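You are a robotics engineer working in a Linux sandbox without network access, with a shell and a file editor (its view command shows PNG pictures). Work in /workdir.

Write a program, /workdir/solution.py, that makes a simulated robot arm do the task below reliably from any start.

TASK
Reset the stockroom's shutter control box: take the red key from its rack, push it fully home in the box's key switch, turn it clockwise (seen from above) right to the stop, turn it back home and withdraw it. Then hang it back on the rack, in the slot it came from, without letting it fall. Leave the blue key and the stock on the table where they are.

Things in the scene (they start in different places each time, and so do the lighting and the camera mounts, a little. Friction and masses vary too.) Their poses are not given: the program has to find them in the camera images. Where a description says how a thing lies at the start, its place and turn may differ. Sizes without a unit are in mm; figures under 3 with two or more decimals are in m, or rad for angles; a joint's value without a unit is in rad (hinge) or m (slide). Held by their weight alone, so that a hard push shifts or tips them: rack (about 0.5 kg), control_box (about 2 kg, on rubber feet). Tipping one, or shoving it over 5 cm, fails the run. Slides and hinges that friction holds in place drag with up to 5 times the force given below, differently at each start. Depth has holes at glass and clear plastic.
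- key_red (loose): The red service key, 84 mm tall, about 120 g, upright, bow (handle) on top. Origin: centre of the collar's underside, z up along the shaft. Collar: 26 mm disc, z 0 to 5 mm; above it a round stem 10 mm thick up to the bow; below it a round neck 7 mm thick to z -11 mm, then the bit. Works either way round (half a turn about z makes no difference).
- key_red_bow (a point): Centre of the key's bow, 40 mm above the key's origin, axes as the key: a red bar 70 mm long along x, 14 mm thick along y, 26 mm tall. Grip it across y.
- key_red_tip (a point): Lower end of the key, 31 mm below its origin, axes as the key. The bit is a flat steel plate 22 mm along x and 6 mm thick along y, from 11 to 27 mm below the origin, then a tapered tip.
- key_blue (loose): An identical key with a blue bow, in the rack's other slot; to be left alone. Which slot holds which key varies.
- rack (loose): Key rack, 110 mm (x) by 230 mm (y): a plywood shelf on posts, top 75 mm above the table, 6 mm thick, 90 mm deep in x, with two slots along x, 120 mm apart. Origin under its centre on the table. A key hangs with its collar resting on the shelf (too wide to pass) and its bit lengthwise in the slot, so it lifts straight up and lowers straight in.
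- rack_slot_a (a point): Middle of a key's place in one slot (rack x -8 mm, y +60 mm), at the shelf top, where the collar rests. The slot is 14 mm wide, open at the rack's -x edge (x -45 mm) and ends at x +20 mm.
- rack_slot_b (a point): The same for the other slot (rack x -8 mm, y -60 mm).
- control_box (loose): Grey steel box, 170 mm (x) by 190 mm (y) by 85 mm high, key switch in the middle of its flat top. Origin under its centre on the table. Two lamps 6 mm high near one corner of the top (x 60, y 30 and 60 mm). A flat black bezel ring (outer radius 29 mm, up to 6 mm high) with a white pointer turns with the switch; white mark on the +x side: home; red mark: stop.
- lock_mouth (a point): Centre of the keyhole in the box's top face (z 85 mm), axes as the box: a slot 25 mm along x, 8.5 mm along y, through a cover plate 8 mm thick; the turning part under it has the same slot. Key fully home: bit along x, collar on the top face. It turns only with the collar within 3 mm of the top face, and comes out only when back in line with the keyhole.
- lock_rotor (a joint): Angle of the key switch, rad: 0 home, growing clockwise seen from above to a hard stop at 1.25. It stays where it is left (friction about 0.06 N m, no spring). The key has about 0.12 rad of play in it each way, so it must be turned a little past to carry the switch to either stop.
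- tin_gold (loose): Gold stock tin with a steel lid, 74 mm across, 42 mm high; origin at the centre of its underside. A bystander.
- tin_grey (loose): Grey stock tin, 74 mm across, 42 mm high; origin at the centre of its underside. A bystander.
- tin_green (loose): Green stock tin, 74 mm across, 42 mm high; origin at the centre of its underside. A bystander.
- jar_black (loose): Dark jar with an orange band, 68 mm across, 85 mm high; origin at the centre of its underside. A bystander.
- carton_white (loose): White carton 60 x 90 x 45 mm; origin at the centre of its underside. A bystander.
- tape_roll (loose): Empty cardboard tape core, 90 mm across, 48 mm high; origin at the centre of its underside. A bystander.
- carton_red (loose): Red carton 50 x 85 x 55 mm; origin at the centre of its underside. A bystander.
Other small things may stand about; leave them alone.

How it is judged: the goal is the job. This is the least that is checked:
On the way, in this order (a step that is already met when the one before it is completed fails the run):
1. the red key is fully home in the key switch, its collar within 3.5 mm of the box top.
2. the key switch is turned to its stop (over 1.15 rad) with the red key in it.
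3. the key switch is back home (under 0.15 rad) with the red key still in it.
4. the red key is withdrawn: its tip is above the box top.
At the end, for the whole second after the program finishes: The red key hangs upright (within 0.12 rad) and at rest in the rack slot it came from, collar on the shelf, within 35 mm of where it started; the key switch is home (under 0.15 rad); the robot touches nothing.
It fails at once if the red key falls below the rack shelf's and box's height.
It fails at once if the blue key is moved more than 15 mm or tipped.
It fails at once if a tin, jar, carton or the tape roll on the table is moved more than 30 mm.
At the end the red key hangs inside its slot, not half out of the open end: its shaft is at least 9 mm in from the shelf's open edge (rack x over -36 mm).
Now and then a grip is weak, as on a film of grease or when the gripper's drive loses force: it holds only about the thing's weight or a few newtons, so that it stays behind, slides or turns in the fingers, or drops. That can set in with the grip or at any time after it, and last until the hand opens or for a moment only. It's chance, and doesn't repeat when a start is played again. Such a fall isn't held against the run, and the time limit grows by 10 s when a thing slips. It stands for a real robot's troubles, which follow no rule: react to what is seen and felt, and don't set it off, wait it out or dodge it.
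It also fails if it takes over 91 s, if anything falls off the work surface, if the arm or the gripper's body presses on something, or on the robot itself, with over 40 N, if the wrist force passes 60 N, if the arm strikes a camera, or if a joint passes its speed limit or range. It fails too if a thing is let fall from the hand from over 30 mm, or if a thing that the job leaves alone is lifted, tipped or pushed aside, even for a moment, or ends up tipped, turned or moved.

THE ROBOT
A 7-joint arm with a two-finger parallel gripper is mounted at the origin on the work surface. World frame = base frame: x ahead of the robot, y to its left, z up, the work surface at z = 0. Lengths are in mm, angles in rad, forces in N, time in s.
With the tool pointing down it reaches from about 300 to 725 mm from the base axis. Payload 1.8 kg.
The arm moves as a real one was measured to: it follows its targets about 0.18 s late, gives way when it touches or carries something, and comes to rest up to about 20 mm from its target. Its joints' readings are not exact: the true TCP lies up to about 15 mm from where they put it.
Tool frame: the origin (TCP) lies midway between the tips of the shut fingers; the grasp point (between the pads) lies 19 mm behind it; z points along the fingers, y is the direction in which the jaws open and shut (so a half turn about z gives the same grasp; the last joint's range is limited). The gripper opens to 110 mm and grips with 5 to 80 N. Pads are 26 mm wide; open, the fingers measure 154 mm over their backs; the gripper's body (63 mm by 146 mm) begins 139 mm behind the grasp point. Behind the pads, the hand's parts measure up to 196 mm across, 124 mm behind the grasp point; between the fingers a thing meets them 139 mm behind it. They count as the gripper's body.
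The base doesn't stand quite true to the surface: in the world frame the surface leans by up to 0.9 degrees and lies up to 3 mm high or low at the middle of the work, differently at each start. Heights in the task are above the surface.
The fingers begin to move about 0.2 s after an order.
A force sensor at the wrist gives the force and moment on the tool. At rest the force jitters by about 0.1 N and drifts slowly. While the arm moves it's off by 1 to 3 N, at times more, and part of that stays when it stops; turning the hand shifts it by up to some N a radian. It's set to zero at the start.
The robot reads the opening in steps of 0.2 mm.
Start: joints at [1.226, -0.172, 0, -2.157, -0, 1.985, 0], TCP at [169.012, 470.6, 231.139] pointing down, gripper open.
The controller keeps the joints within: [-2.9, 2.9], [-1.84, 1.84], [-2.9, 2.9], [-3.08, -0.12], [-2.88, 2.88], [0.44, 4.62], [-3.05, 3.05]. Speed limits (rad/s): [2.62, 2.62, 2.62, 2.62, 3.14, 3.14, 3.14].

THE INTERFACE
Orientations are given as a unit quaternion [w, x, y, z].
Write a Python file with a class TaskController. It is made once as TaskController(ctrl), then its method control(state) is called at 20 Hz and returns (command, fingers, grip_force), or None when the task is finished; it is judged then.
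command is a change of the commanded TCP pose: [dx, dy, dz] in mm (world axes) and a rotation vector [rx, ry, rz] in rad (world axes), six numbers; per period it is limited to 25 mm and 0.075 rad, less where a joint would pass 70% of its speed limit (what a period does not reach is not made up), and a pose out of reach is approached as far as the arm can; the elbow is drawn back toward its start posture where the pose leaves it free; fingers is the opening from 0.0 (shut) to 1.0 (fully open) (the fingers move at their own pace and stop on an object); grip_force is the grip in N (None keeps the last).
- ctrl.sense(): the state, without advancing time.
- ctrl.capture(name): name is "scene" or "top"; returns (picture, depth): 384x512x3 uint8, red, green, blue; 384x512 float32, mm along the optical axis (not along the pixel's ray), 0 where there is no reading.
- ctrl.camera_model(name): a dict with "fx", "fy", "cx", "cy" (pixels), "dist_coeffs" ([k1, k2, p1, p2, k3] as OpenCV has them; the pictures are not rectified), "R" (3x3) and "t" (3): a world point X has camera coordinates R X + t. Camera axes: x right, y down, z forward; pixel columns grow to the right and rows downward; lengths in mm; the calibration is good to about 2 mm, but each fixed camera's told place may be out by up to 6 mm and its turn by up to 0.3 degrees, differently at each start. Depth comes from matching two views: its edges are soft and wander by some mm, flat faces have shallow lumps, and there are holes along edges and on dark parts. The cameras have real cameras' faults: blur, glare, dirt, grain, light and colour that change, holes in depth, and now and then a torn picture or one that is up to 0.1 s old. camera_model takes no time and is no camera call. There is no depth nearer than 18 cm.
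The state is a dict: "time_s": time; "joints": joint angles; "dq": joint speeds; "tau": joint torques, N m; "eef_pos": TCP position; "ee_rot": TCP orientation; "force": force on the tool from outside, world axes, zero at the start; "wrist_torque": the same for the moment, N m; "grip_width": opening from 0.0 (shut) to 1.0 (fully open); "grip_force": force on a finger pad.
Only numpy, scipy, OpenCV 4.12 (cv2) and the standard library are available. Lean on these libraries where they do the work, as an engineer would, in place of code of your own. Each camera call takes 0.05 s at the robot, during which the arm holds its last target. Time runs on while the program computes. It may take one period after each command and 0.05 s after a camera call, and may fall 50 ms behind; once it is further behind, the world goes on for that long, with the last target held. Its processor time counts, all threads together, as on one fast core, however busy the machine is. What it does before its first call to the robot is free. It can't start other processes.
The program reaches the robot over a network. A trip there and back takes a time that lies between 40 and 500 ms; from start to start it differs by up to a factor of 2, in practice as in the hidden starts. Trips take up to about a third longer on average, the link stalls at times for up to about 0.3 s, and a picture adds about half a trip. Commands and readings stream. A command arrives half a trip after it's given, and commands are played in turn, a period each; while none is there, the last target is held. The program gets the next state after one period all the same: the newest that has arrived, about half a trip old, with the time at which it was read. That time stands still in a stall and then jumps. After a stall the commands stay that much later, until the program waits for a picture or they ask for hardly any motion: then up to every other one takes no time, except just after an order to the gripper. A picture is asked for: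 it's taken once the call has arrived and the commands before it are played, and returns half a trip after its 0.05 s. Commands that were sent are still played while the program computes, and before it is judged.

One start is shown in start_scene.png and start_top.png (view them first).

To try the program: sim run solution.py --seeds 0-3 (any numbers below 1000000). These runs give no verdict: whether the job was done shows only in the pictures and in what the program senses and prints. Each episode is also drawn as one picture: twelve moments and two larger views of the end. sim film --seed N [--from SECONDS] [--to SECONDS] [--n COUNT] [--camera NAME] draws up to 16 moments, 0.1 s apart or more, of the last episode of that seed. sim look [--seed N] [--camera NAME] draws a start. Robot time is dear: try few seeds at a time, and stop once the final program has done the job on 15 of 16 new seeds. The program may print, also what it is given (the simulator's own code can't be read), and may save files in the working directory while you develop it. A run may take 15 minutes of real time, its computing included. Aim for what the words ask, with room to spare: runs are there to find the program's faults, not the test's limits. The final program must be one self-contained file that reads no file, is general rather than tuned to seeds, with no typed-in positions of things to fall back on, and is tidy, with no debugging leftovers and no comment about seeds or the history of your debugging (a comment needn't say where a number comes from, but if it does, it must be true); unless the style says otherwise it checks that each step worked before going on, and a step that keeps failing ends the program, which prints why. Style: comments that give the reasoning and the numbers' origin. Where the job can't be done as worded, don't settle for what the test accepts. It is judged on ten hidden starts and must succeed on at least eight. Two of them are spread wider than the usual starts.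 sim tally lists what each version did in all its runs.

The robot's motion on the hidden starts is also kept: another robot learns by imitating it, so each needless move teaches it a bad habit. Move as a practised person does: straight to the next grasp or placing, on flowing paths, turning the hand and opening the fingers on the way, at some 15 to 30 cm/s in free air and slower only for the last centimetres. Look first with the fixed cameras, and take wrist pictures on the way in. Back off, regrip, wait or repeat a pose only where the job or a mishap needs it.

View /workdir/start_scene.png

View /workdir/start_top.png

```bash
cd /workdir; ls -la; sim --help; nproc; python3 -V
```

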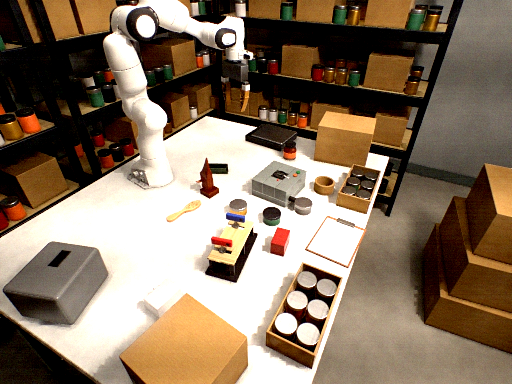

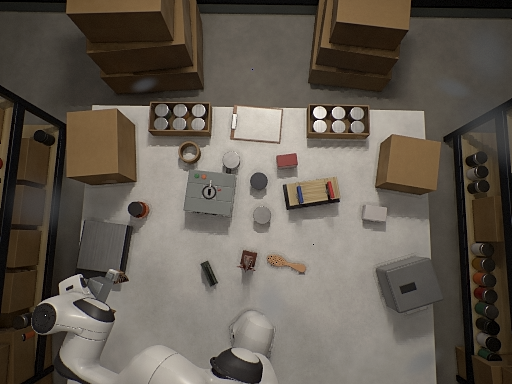

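```text
total 568
drwxr-xr-x  3 agent agent   4096 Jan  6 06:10 .
drwxr-xr-x 23 root  root    4096 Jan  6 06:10 ..
drwxr-xr-x  2 agent agent   4096 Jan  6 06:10 pics
-rw-r--r--  1 agent agent 302842 Jan  1  1970 start_scene.png
-rw-r--r--  1 agent agent 265667 Jan  1  1970 start_top.png
usage: sim [-h] {run,look,film,tally} ...

positional arguments:
  {run,look,film,tally}

options:
  -h, --help            show this help message and exit
4
Python 3.13.15
```

```bash
cd /workdir; for c in run look film tally; do sim $c --help; done; ls pics; python3 -c "import matplotlib; print(1)"; pip list 2>/dev/null
```

```text
usage: sim run [-h] [--seeds SEEDS] [--film] program

positional arguments:
  program

options:
  -h, --help     show this help message and exit
  --seeds SEEDS
  --film
usage: sim look [-h] [--seed SEED] [--camera CAMERA]

options:
  -h, --help       show this help message and exit
  --seed SEED
  --camera CAMERA
usage: sim film [-h] [--seed SEED] [--from START] [--to STOP] [--n N]
                [--camera CAMERA]

options:
  -h, --help       show this help message and exit
  --seed SEED
  --from START
  --to STOP
  --n N
  --camera CAMERA
usage: sim tally [-h] [program]

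positional arguments:
  program

options:
  -h, --help  show this help message and exit
Traceback (most recent call last):
  File "<string>", line 1, in <module>
    import matplotlib; print(1)
    ^^^^^^^^^^^^^^^^^
ModuleNotFoundError: No module named 'matplotlib'
```

```bash
cd /workdir; mkdir -p data; cat > grab.py <<'E'
import numpy as np, pickle, os, time
class TaskController:
    def __init__(s, ctrl):
        s.c=ctrl
    def control(s, st):
        d={'st':st}
        for n in ('top','scene'):
            d[n+'_m']=s.c.camera_model(n)
            d[n]=[]
            for i in range(3):
                d[n].append(s.c.capture(n)); print(n,s.c.sense()['time_s'])
        print(st)
        k=len(os.listdir('data'))
        pickle.dump(d,open('data/g_%d.pkl'%int(abs(d['top_m']['t'][0])*1e4),'wb'))
        print('saved',int(abs(d['top_m']['t'][0])*1e4), d['top_m'], d['scene_m'])
        return None
E
time sim run grab.py --seeds 0-3; ls data pics
```

```text
seed 0: ran (2.78 s)
  peaks (forces smoothed over 0.04 s; joint_speed as a share of its limit): {'wrist_N': 0.06, 'joint_speed': 0.0}
  printed:
    top 0.1917
    top 0.4333
    top 0.6833
    scene 0.9417
    scene 1.1833
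    scene 1.425
    {'time_s': 0.0, 'joints': array([ 1.22599204e+00, -1.69347715e-01,  1.52860269e-05, -2.15743328e+00,
           -4.46022586e-08,  1.98526125e+00,  1.50189988e-05]), 'dq': array([-9.54090612e-04,  9.48976243e-05, -5.71464461e-04,  1.98468229e-04,
            5.63334019e-04,  6.25647297e-04,  1.20659703e-04]), 'tau': array([-1.12097481e-01, -2.77659729e+01, -2.74310451e-01,  2.53516652e+01,
            7.52964913e-01,  2.67569421e+00,  1.90848878e-02]), 'eef_pos': array([168.85155515, 470.16155269, 229.62872187]), 'ee_rot': array([ 8.13529040e-04,  8.17927185e-01,  5.75320021e-01, -1.15427544e-03]), 'force': array([0., 0., 0.]), 'wrist_torque': array([-0.00312758, -0.00202303, -0.00470438]), 'grip_force': 0.0, 'grip_width': 1.0}
    saved 219158 {'fx': 345.69066666666663, 'fy': 345.25333333333333, 'cx': 259.22266666666667, 'cy': 191.72933333333333, 'dist_coeffs': array([-0.0562 ,  0.06441,  0.0006 ,  0.00081, -0.02084]), 'R': array([[-0.00732282, -0.99994815, -0.00707622],
           [-0.98939181,  0.00827188, -0.14503596],
           [ 0.14508697,  0.00593908, -0.98940108]]), 't': array([ -21.91583676,  556.56396948, 1379.1593629 ])} {'fx': 305.84000000000003, 'fy': 305.84000000000003, 'cx': 256.62, 'cy': 190.54000000000002, 'dist_coeffs': array([0., 0., 0., 0., 0.]), 'R': array([[ 0.89456003,  0.44693258,  0.00369058],
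           [ 0.27532998, -0.54454594, -0.79225193],
           [-0.35207351,  0.70973304, -0.61018297]]), 't': array([-474.95383852,  -81.87818657, 1487.99872934])}
seed 1: ran (2.98 s)
  peaks (forces smoothed over 0.04 s; joint_speed as a share of its limit): {'wrist_N': 0.07, 'joint_speed': 0.0}
  printed:
    top 0.1917
    top 0.4917
    top 0.7667
    scene 1.0417
    scene 1.325
    scene 1.6083
    {'time_s': 0.0, 'joints': array([ 1.22600168e+00, -1.69344047e-01, -3.39852221e-07, -2.15744152e+00,
            2.65277911e-06,  1.98528919e+00, -4.15168449e-06]), 'dq': array([-7.93295566e-04,  1.12510943e-04,  9.78590245e-04,  8.65818522e-04,
            8.53246510e-04, -3.44143435e-05,  2.14263350e-04]), 'tau': array([-3.45239081e-01, -2.73590496e+01, -5.36674786e-01,  2.54695675e+01,
            7.70115998e-01,  2.72714824e+00,  1.81458904e-02]), 'eef_pos': array([168.85525727, 470.16641201, 229.62543398]), 'ee_rot': array([ 8.06817781e-04,  8.17923649e-01,  5.75325067e-01, -1.14919793e-03]), 'force': array([0., 0., 0.]), 'wrist_torque': array([ 0.00464233, -0.01062143,  0.00314246]), 'grip_force': 0.0, 'grip_width': 1.0}
    saved 11899 {'fx': 345.69066666666663, 'fy': 345.25333333333333, 'cx': 259.22266666666667, 'cy': 191.72933333333333, 'dist_coeffs': array([-0.0562 ,  0.06441,  0.0006 ,  0.00081, -0.02084]), 'R': array([[-2.00135077e-02, -9.99793808e-01, -3.43518317e-03],
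           [-9.89911678e-01,  2.02974867e-02, -1.40224399e-01],
           [ 1.40265211e-01,  5.94145839e-04, -9.90113790e-01]]), 't': array([1.18997483e+00, 5.52958444e+02, 1.40222553e+03])} {'fx': 305.84000000000003, 'fy': 305.84000000000003, 'cx': 256.62, 'cy': 190.54000000000002, 'dist_coeffs': array([0., 0., 0., 0., 0.]), 'R': array([[ 0.89684494,  0.44232443, -0.00427125],
           [ 0.25522028, -0.52531604, -0.81173004],
           [-0.36129179,  0.72690587, -0.58401721]]), 't': array([-479.96672335,  -70.46783938, 1482.09740494])}
seed 2: ran (2.6 s)
  peaks (forces smoothed over 0.04 s; joint_speed as a share of its limit): {'wrist_N': 0.04, 'joint_speed': 0.0}
  printed:
    top 0.1583
    top 0.375
    top 0.6
    scene 0.8167
    scene 1.0167
    scene 1.25
    {'time_s': 0.0, 'joints': array([ 1.22601487e+00, -1.69337158e-01,  7.90272506e-06, -2.15743420e+00,
           -7.86340052e-06,  1.98529475e+00,  2.12827978e-06]), 'dq': array([ 3.86130629e-04,  5.17988111e-04,  6.34120553e-04, -6.80672795e-04,
            3.94385745e-04, -7.67000544e-05,  2.62260149e-04]), 'tau': array([-5.48760611e-02, -2.78488984e+01, -2.37641602e-01,  2.53317020e+01,
            7.63747677e-01,  2.66847437e+00, -1.36671535e-02]), 'eef_pos': array([168.84965525, 470.17306328, 229.62592977]), 'ee_rot': array([ 8.09611047e-04,  8.17918108e-01,  5.75332951e-01, -1.14356796e-03]), 'force': array([0., 0., 0.]), 'wrist_torque': array([ 0.00116915,  0.00609955, -0.00332204]), 'grip_force': 0.0, 'grip_width': 1.0}
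    saved 338963 {'fx': 345.69066666666663, 'fy': 345.25333333333333, 'cx': 259.22266666666667, 'cy': 191.72933333333333, 'dist_coeffs': array([-0.0562 ,  0.06441,  0.0006 ,  0.00081, -0.02084]), 'R': array([[ 0.01443611, -0.99981558,  0.01266516],
           [-0.98826063, -0.01619367, -0.15191671],
           [ 0.15209378, -0.0103234 , -0.98831215]]), 't': array([ -33.89636268,  558.907648  , 1398.88387921])} {'fx': 305.84000000000003, 'fy': 305.84000000000003, 'cx': 256.62, 'cy': 190.54000000000002, 'dist_coeffs': array([0., 0., 0., 0., 0.]), 'R': array([[ 0.89509147,  0.44567726, -0.01352952],
           [ 0.26244798, -0.55114138, -0.79206328],
           [-0.36046127,  0.70541828, -0.61028905]]), 't': array([-479.44011843,  -91.50312361, 1484.29507384])}
seed 3: ran (2.99 s)
  peaks (forces smoothed over 0.04 s; joint_speed as a share of its limit): {'wrist_N': 0.06, 'joint_speed': 0.0}
  printed:
    top 0.2
    top 0.475
    top 0.75
    scene 1.0583
    scene 1.3417
    scene 1.6167
    {'time_s': 0.0, 'joints': array([ 1.22600530e+00, -1.69337933e-01, -4.81033153e-05, -2.15743326e+00,
            1.55307416e-05,  1.98528020e+00,  5.30744205e-06]), 'dq': array([-4.46775338e-05,  6.65602186e-04, -5.37648447e-04, -4.56251113e-04,
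           -1.14338865e-04, -4.88572405e-04,  2.14808704e-04]), 'tau': array([ 3.48622890e-01, -2.77878653e+01,  2.12881712e-01,  2.53136764e+01,
            7.86761336e-01,  2.68984647e+00,  2.38903809e-02]), 'eef_pos': array([168.87139758, 470.16037635, 229.62549167]), 'ee_rot': array([ 8.00657999e-04,  8.17940361e-01,  5.75301299e-01, -1.15771587e-03]), 'force': array([0., 0., 0.]), 'wrist_torque': array([-0.00308967, -0.0042952 , -0.00656811]), 'grip_force': 0.0, 'grip_width': 1.0}
    saved 127942 {'fx': 345.69066666666663, 'fy': 345.25333333333333, 'cx': 259.22266666666667, 'cy': 191.72933333333333, 'dist_coeffs': array([-0.0562 ,  0.06441,  0.0006 ,  0.00081, -0.02084]), 'R': array([[ 0.02336178, -0.99968595, -0.00906762],
           [-0.99009906, -0.02188008, -0.13865469],
           [ 0.13841274,  0.01221706, -0.99029928]]), 't': array([ -12.79428284,  534.47809009, 1404.14684279])} {'fx': 305.84000000000003, 'fy': 305.84000000000003, 'cx': 256.62, 'cy': 190.54000000000002, 'dist_coeffs': array([0., 0., 0., 0., 0.]), 'R': array([[ 0.89152578,  0.4528395 ,  0.01087096],
           [ 0.2872995 , -0.54673949, -0.78646992],
           [-0.35020106,  0.70428142, -0.61753291]]), 't': array([-475.32449526, -111.33961713, 1488.86488694])}
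4 run
data:
g_11899.pkl
g_127942.pkl
g_219158.pkl
g_338963.pkl

pics:

real	0m23.423s
user	0m0.067s
sys	0m0.021s
```

```bash
cd /workdir; mv data/g_219158.pkl data/s0.pkl; mv data/g_11899.pkl data/s1.pkl; mv data/g_338963.pkl data/s2.pkl; mv data/g_127942.pkl data/s3.pkl
cat > v.py <<'E'
import pickle,cv2,numpy as np
rows=[];rows2=[]
for s in range(4):
    d=pickle.load(open(f'data/s{s}.pkl','rb'))
    im,dp=d['top'][0]
    c=cv2.resize(im[130:290,150:380,::-1],None,fx=4,fy=4,interpolation=cv2.INTER_CUBIC)
    x=dp[130:290,150:380]; m=np.median(x)
    e=cv2.applyColorMap(np.clip((m+40-x)*255/200,0,255).astype(np.uint8),cv2.COLORMAP_TURBO); e[x==0]=0
    rows.append(np.hstack([c,cv2.resize(e,None,fx=4,fy=4,interpolation=0)]))
    im,dp=d['scene'][0]
    c=cv2.resize(im[135:295,150:380,::-1],None,fx=4,fy=4,interpolation=cv2.INTER_CUBIC)
    x=dp[135:295,150:380]; m=np.median(x)
    e=cv2.applyColorMap(np.clip((m+300-x)*255/700,0,255).astype(np.uint8),cv2.COLORMAP_TURBO); e[x==0]=0
    rows2.append(np.hstack([c,cv2.resize(e,None,fx=4,fy=4,interpolation=0)]))
cv2.imwrite('a.png',np.vstack(rows[:2]));cv2.imwrite('b.png',np.vstack(rows[2:]));cv2.imwrite('c.png',np.vstack(rows2[:2]));cv2.imwrite('d.png',np.vstack(rows2[2:]))
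E
python3 v.py; sim look --seed 1 --camera xx
```

View /workdir/a.png

View /workdir/b.png

View /workdir/c.png

View /workdir/d.png

```text
refused: cameras: scene, top
```

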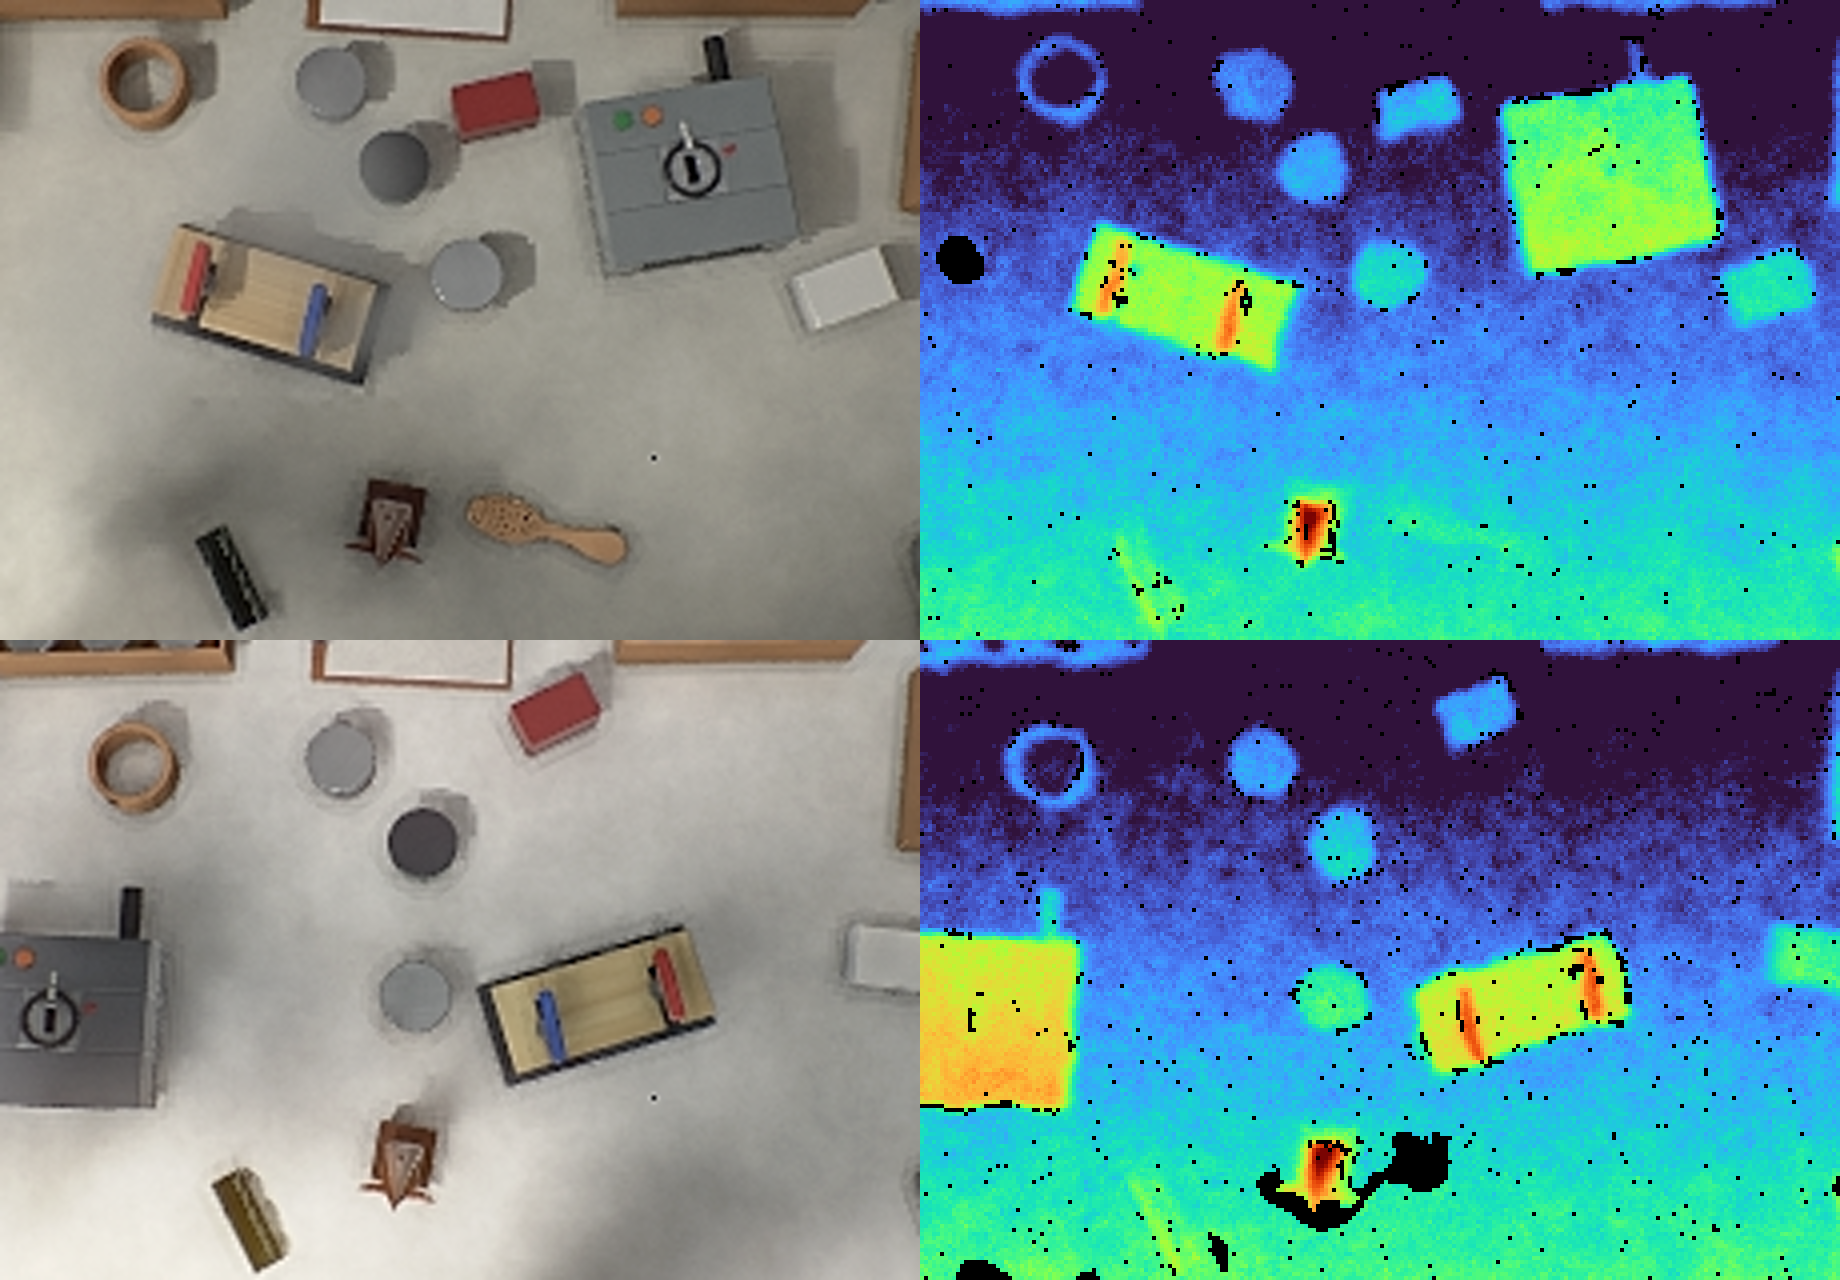

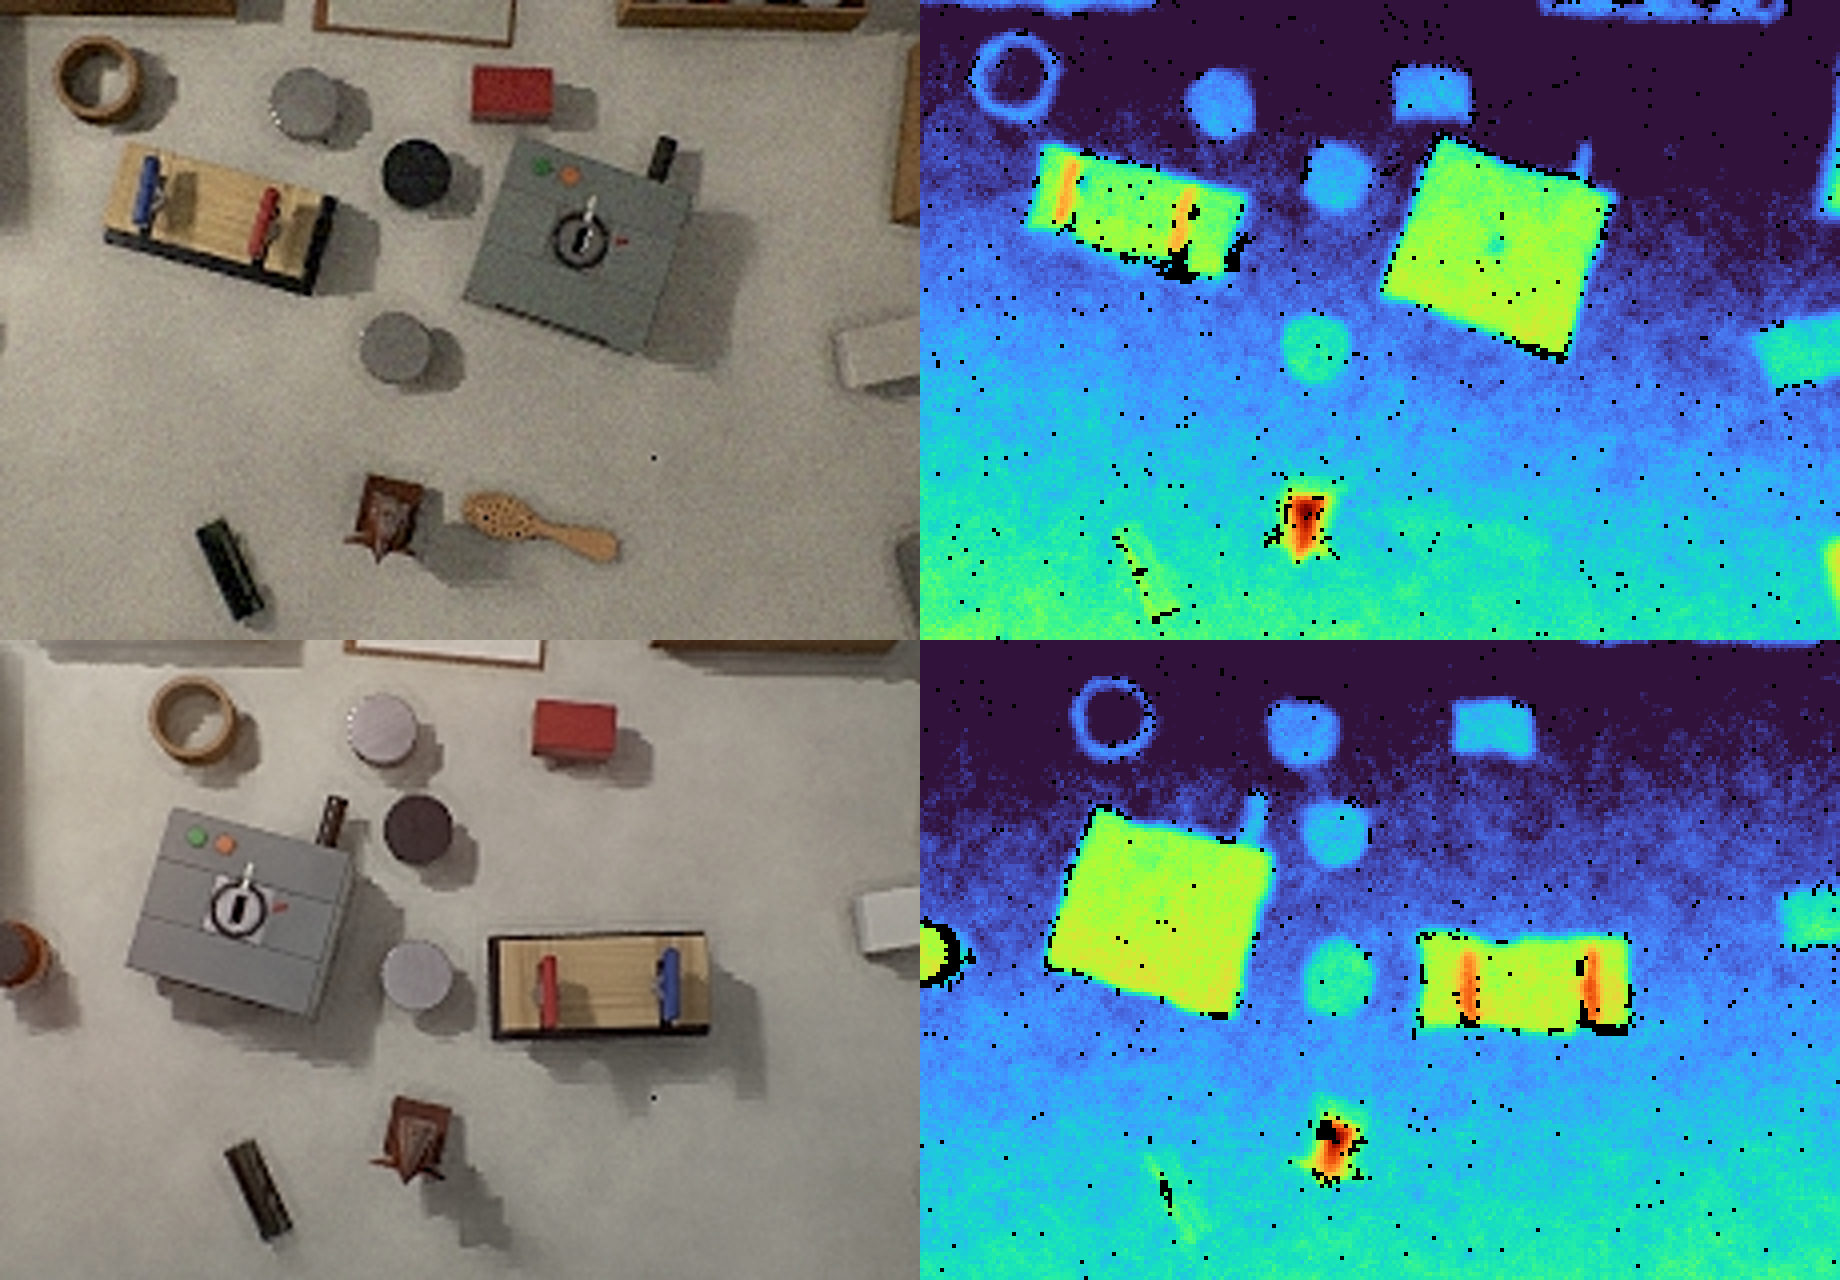

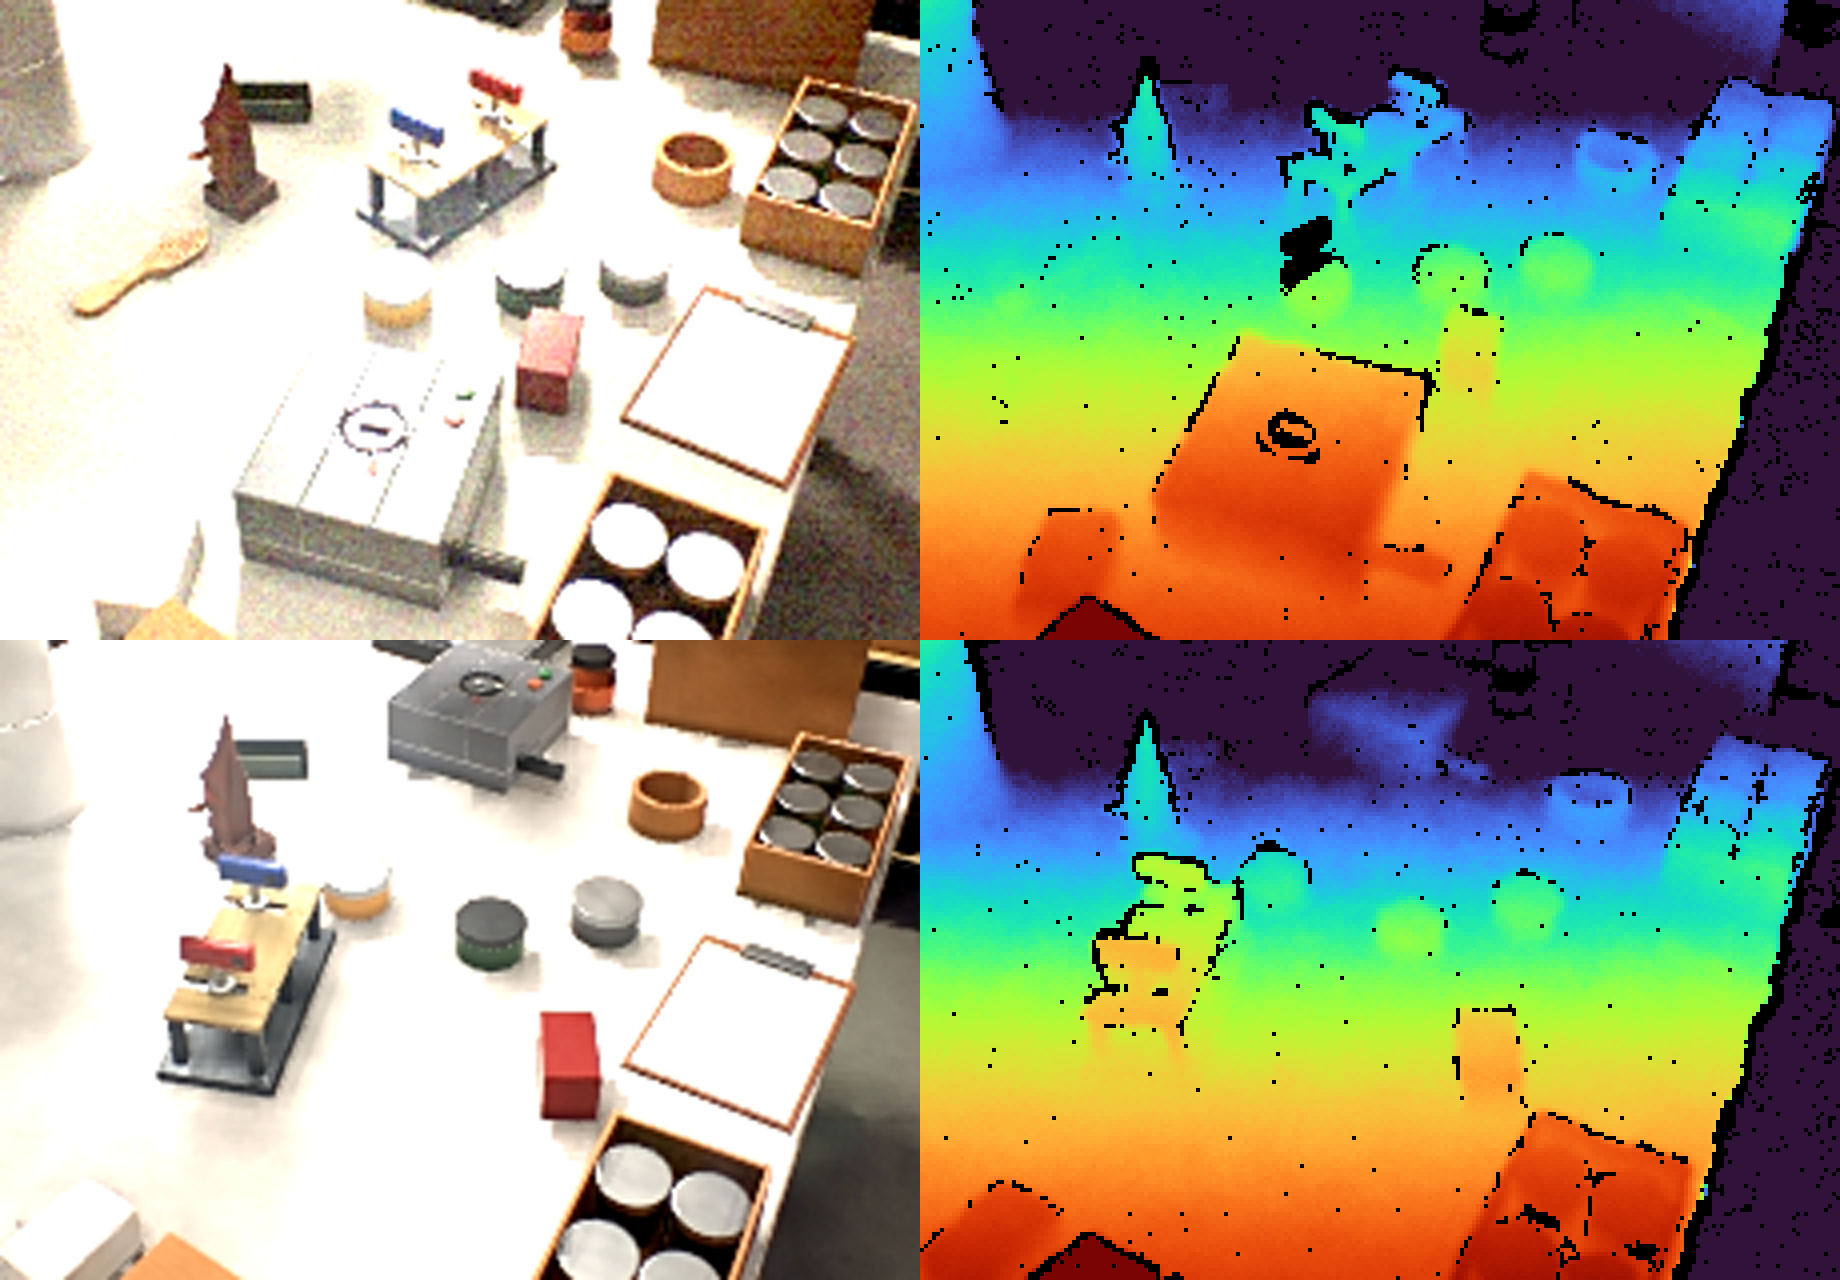

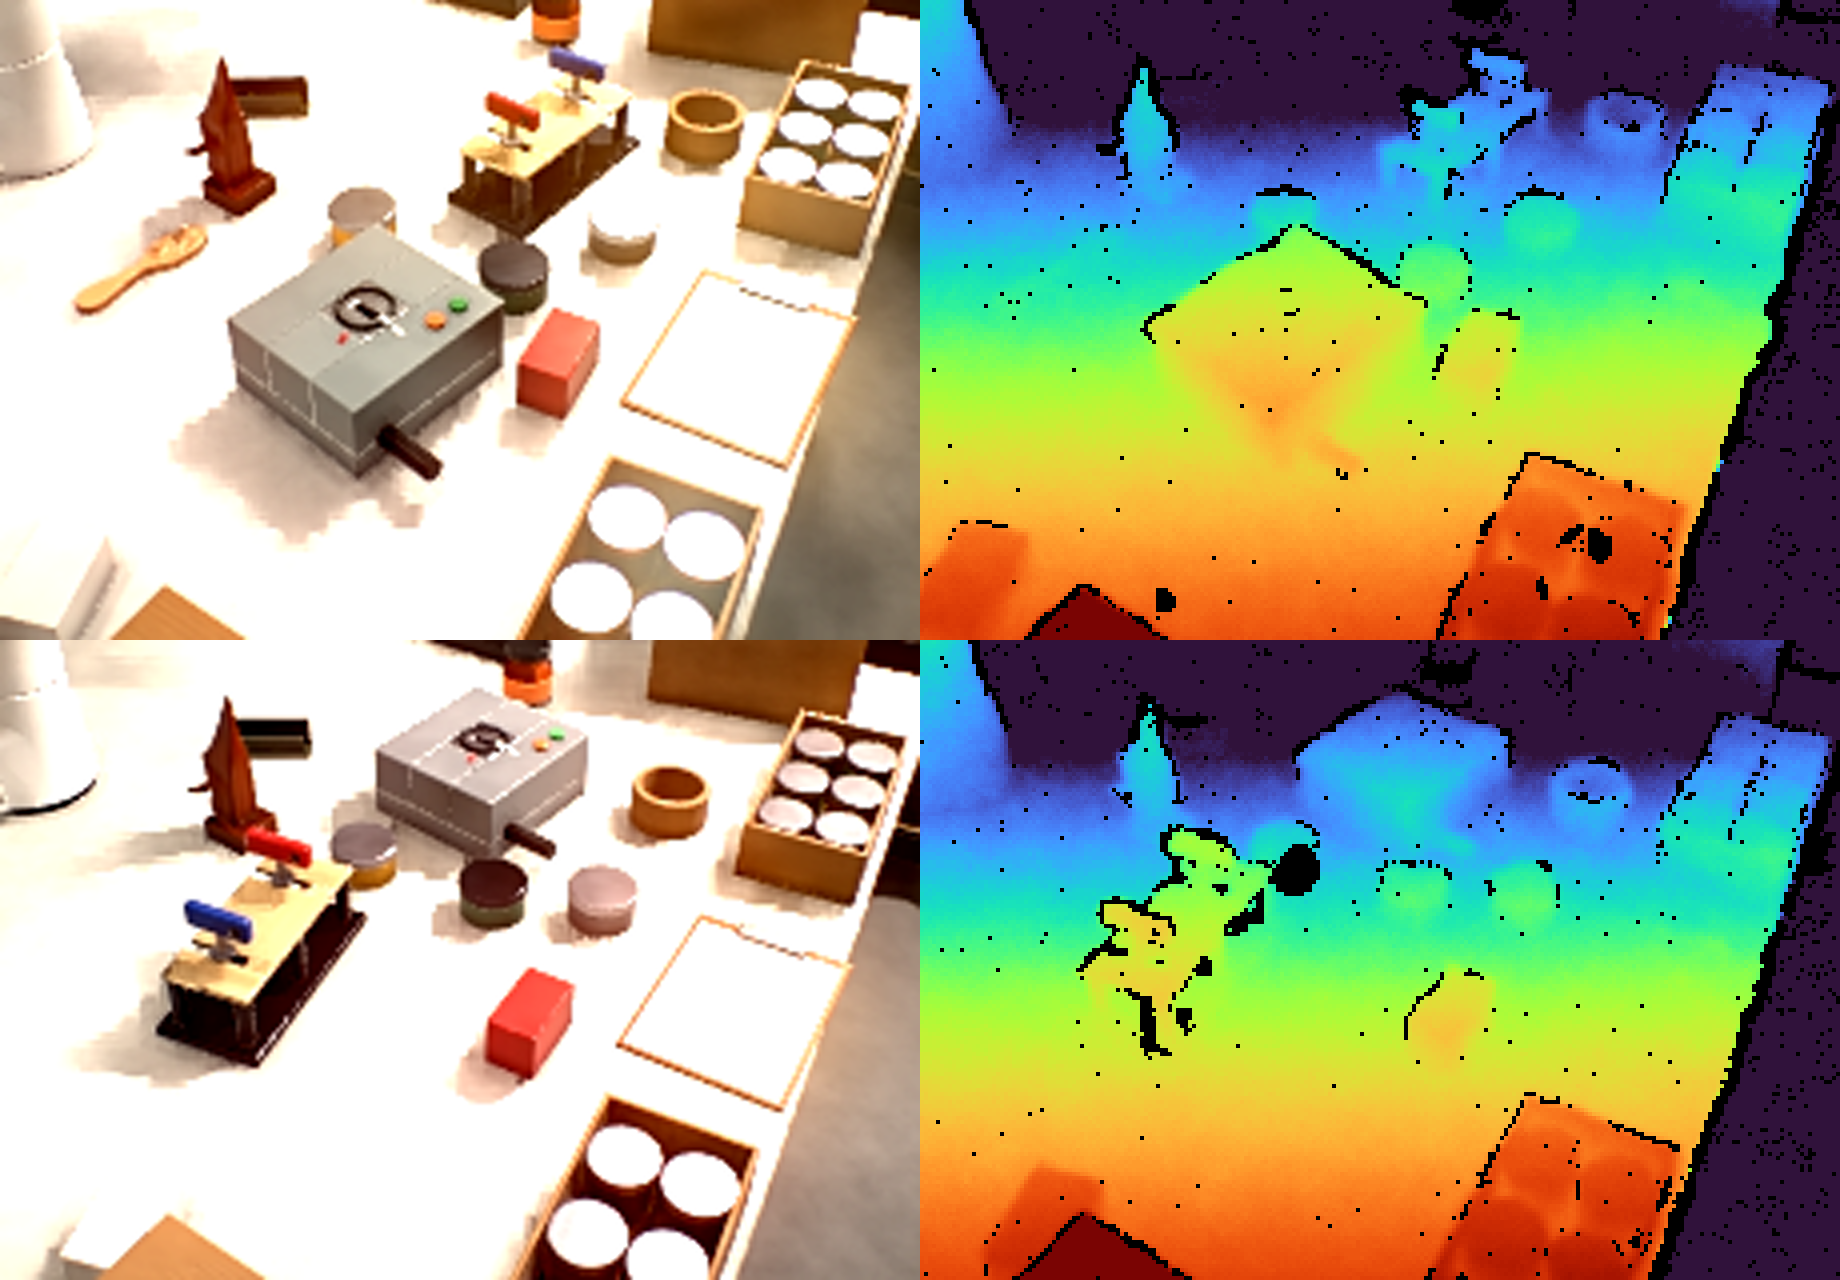

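```bash
cd /workdir; cat > v2.py <<'E'
import pickle,cv2,numpy as np
np.set_printoptions(precision=3,suppress=True)
def cloud(m,dp):
    K=np.array([[m['fx'],0,m['cx']],[0,m['fy'],m['cy']],[0,0,1]])
    u,v=np.meshgrid(np.arange(512.),np.arange(384.))
    n=cv2.undistortPoints(np.stack([u,v],-1).reshape(-1,1,2),K,m['dist_coeffs']).reshape(384,512,2)
    r=np.dstack([n,np.ones((384,512))])
    return (r*dp[...,None]-m['t'])@m['R']
rows=[]
for s in range(4):
    d=pickle.load(open(f'data/s{s}.pkl','rb'))
    row=[]
    for n in('top','scene'):
        m=d[n+'_m']; print(s,n,'C',-m['R'].T@m['t'])
        for i in range(3):
            im,dp=d[n][i];P=cloud(m,dp)
            k=(dp>0)&(P[...,0]>200)&(P[...,0]<800)&(abs(P[...,1])<500)&(abs(P[...,2])<30)
            Q=P[k];w=np.ones(len(Q),bool)
            for it in range(5):
                A=np.c_[Q[:,0]-500,Q[:,1],np.ones(len(Q))];c=np.linalg.lstsq(A[w],Q[w,2],rcond=None)[0];r=Q[:,2]-A@c;w=abs(r)<2.5*r[w].std()
            H=P[...,2]-(c[0]*(P[...,0]-500)+c[1]*P[...,1]+c[2])
            kk=(dp>0)&(P[...,0]>300)&(P[...,0]<700)&(abs(P[...,1])<400)&(abs(H-85)<6)
            print('  ',c*[57.3,57.3,1],r[w].std(),np.median(H[kk]))
            if i<2:
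                e=cv2.applyColorMap(np.clip((H+10)*255/20,0,255).astype(np.uint8),cv2.COLORMAP_TURBO); e[dp==0]=0;row.append(e)
    rows.append(np.hstack(row))
cv2.imwrite('a.png',np.vstack(rows))
E
python3 v2.py
```

View /workdir/a.png

```text
0 top C [ 350.401  -34.709 1445.108]
   [-0.064  0.593  3.193] 4.603070928808428 84.36863623676196
   [-0.035  0.583  3.135] 4.484512717179935 84.77253729651166
   [-0.077  0.561  2.972] 4.582280313926506 85.38330270513077
0 scene C [ 971.303 -888.396  844.836]
   [-0.227  0.723 10.143] 3.03013046205621 84.68710003245361
   [-0.2    0.673 10.149] 3.1508351180468144 84.51883585574592
   [-0.164  0.76  10.117] 3.181279385987517 84.68567609344483
1 top C [ 350.72   -10.867 1465.905]
   [-0.764  0.302  4.613] 4.603961805727646 83.55687900493544
   [-0.686  0.283  4.661] 4.547594930539367 84.12310216445428
   [-0.727  0.254  4.389] 4.570434106879193 83.82640157832667
1 scene C [ 983.91  -902.062  806.319]
   [-0.655  0.179  0.64 ] 2.8482324684359988 83.23382970501174
   [-0.599  0.194  0.627] 2.8274257736096957 83.95088836486858
   [-0.637  0.202  0.663] 2.845119366342721 83.1270952274849
2 top C [ 340.074  -10.398 1467.871]
   [0.317 0.652 8.407] 4.662046843069627 84.13961898941321
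   [0.351 0.616 8.656] 4.610203567553629 84.09380300441516
   [0.28  0.638 8.645] 4.550813211839362 84.07673105626709
2 scene C [ 988.188 -883.804  826.886]
   [0.232 0.925 1.888] 2.9369539900903385 84.5998623740051
   [0.223 0.846 1.635] 2.927679571620932 84.91549209204896
   [0.231 0.888 2.011] 2.9854015927076762 84.59408296591243
3 top C [ 335.133  -18.25  1464.517]
   [0.691 0.113 0.085] 4.5004812893520185 84.29836093111065
   [0.735 0.032 0.414] 4.638986966206722 84.37480463130441
   [0.687 0.045 0.304] 4.520064549918053 84.19992031262214
3 scene C [ 977.154 -894.208  837.025]
   [ 0.924  0.171 -5.559] 2.939122230846415 83.7979843832608
   [ 0.948  0.191 -5.412] 2.862018742251215 84.18774046384998
   [ 0.952  0.183 -5.379] 2.8460982816858693 84.45353934728402
```

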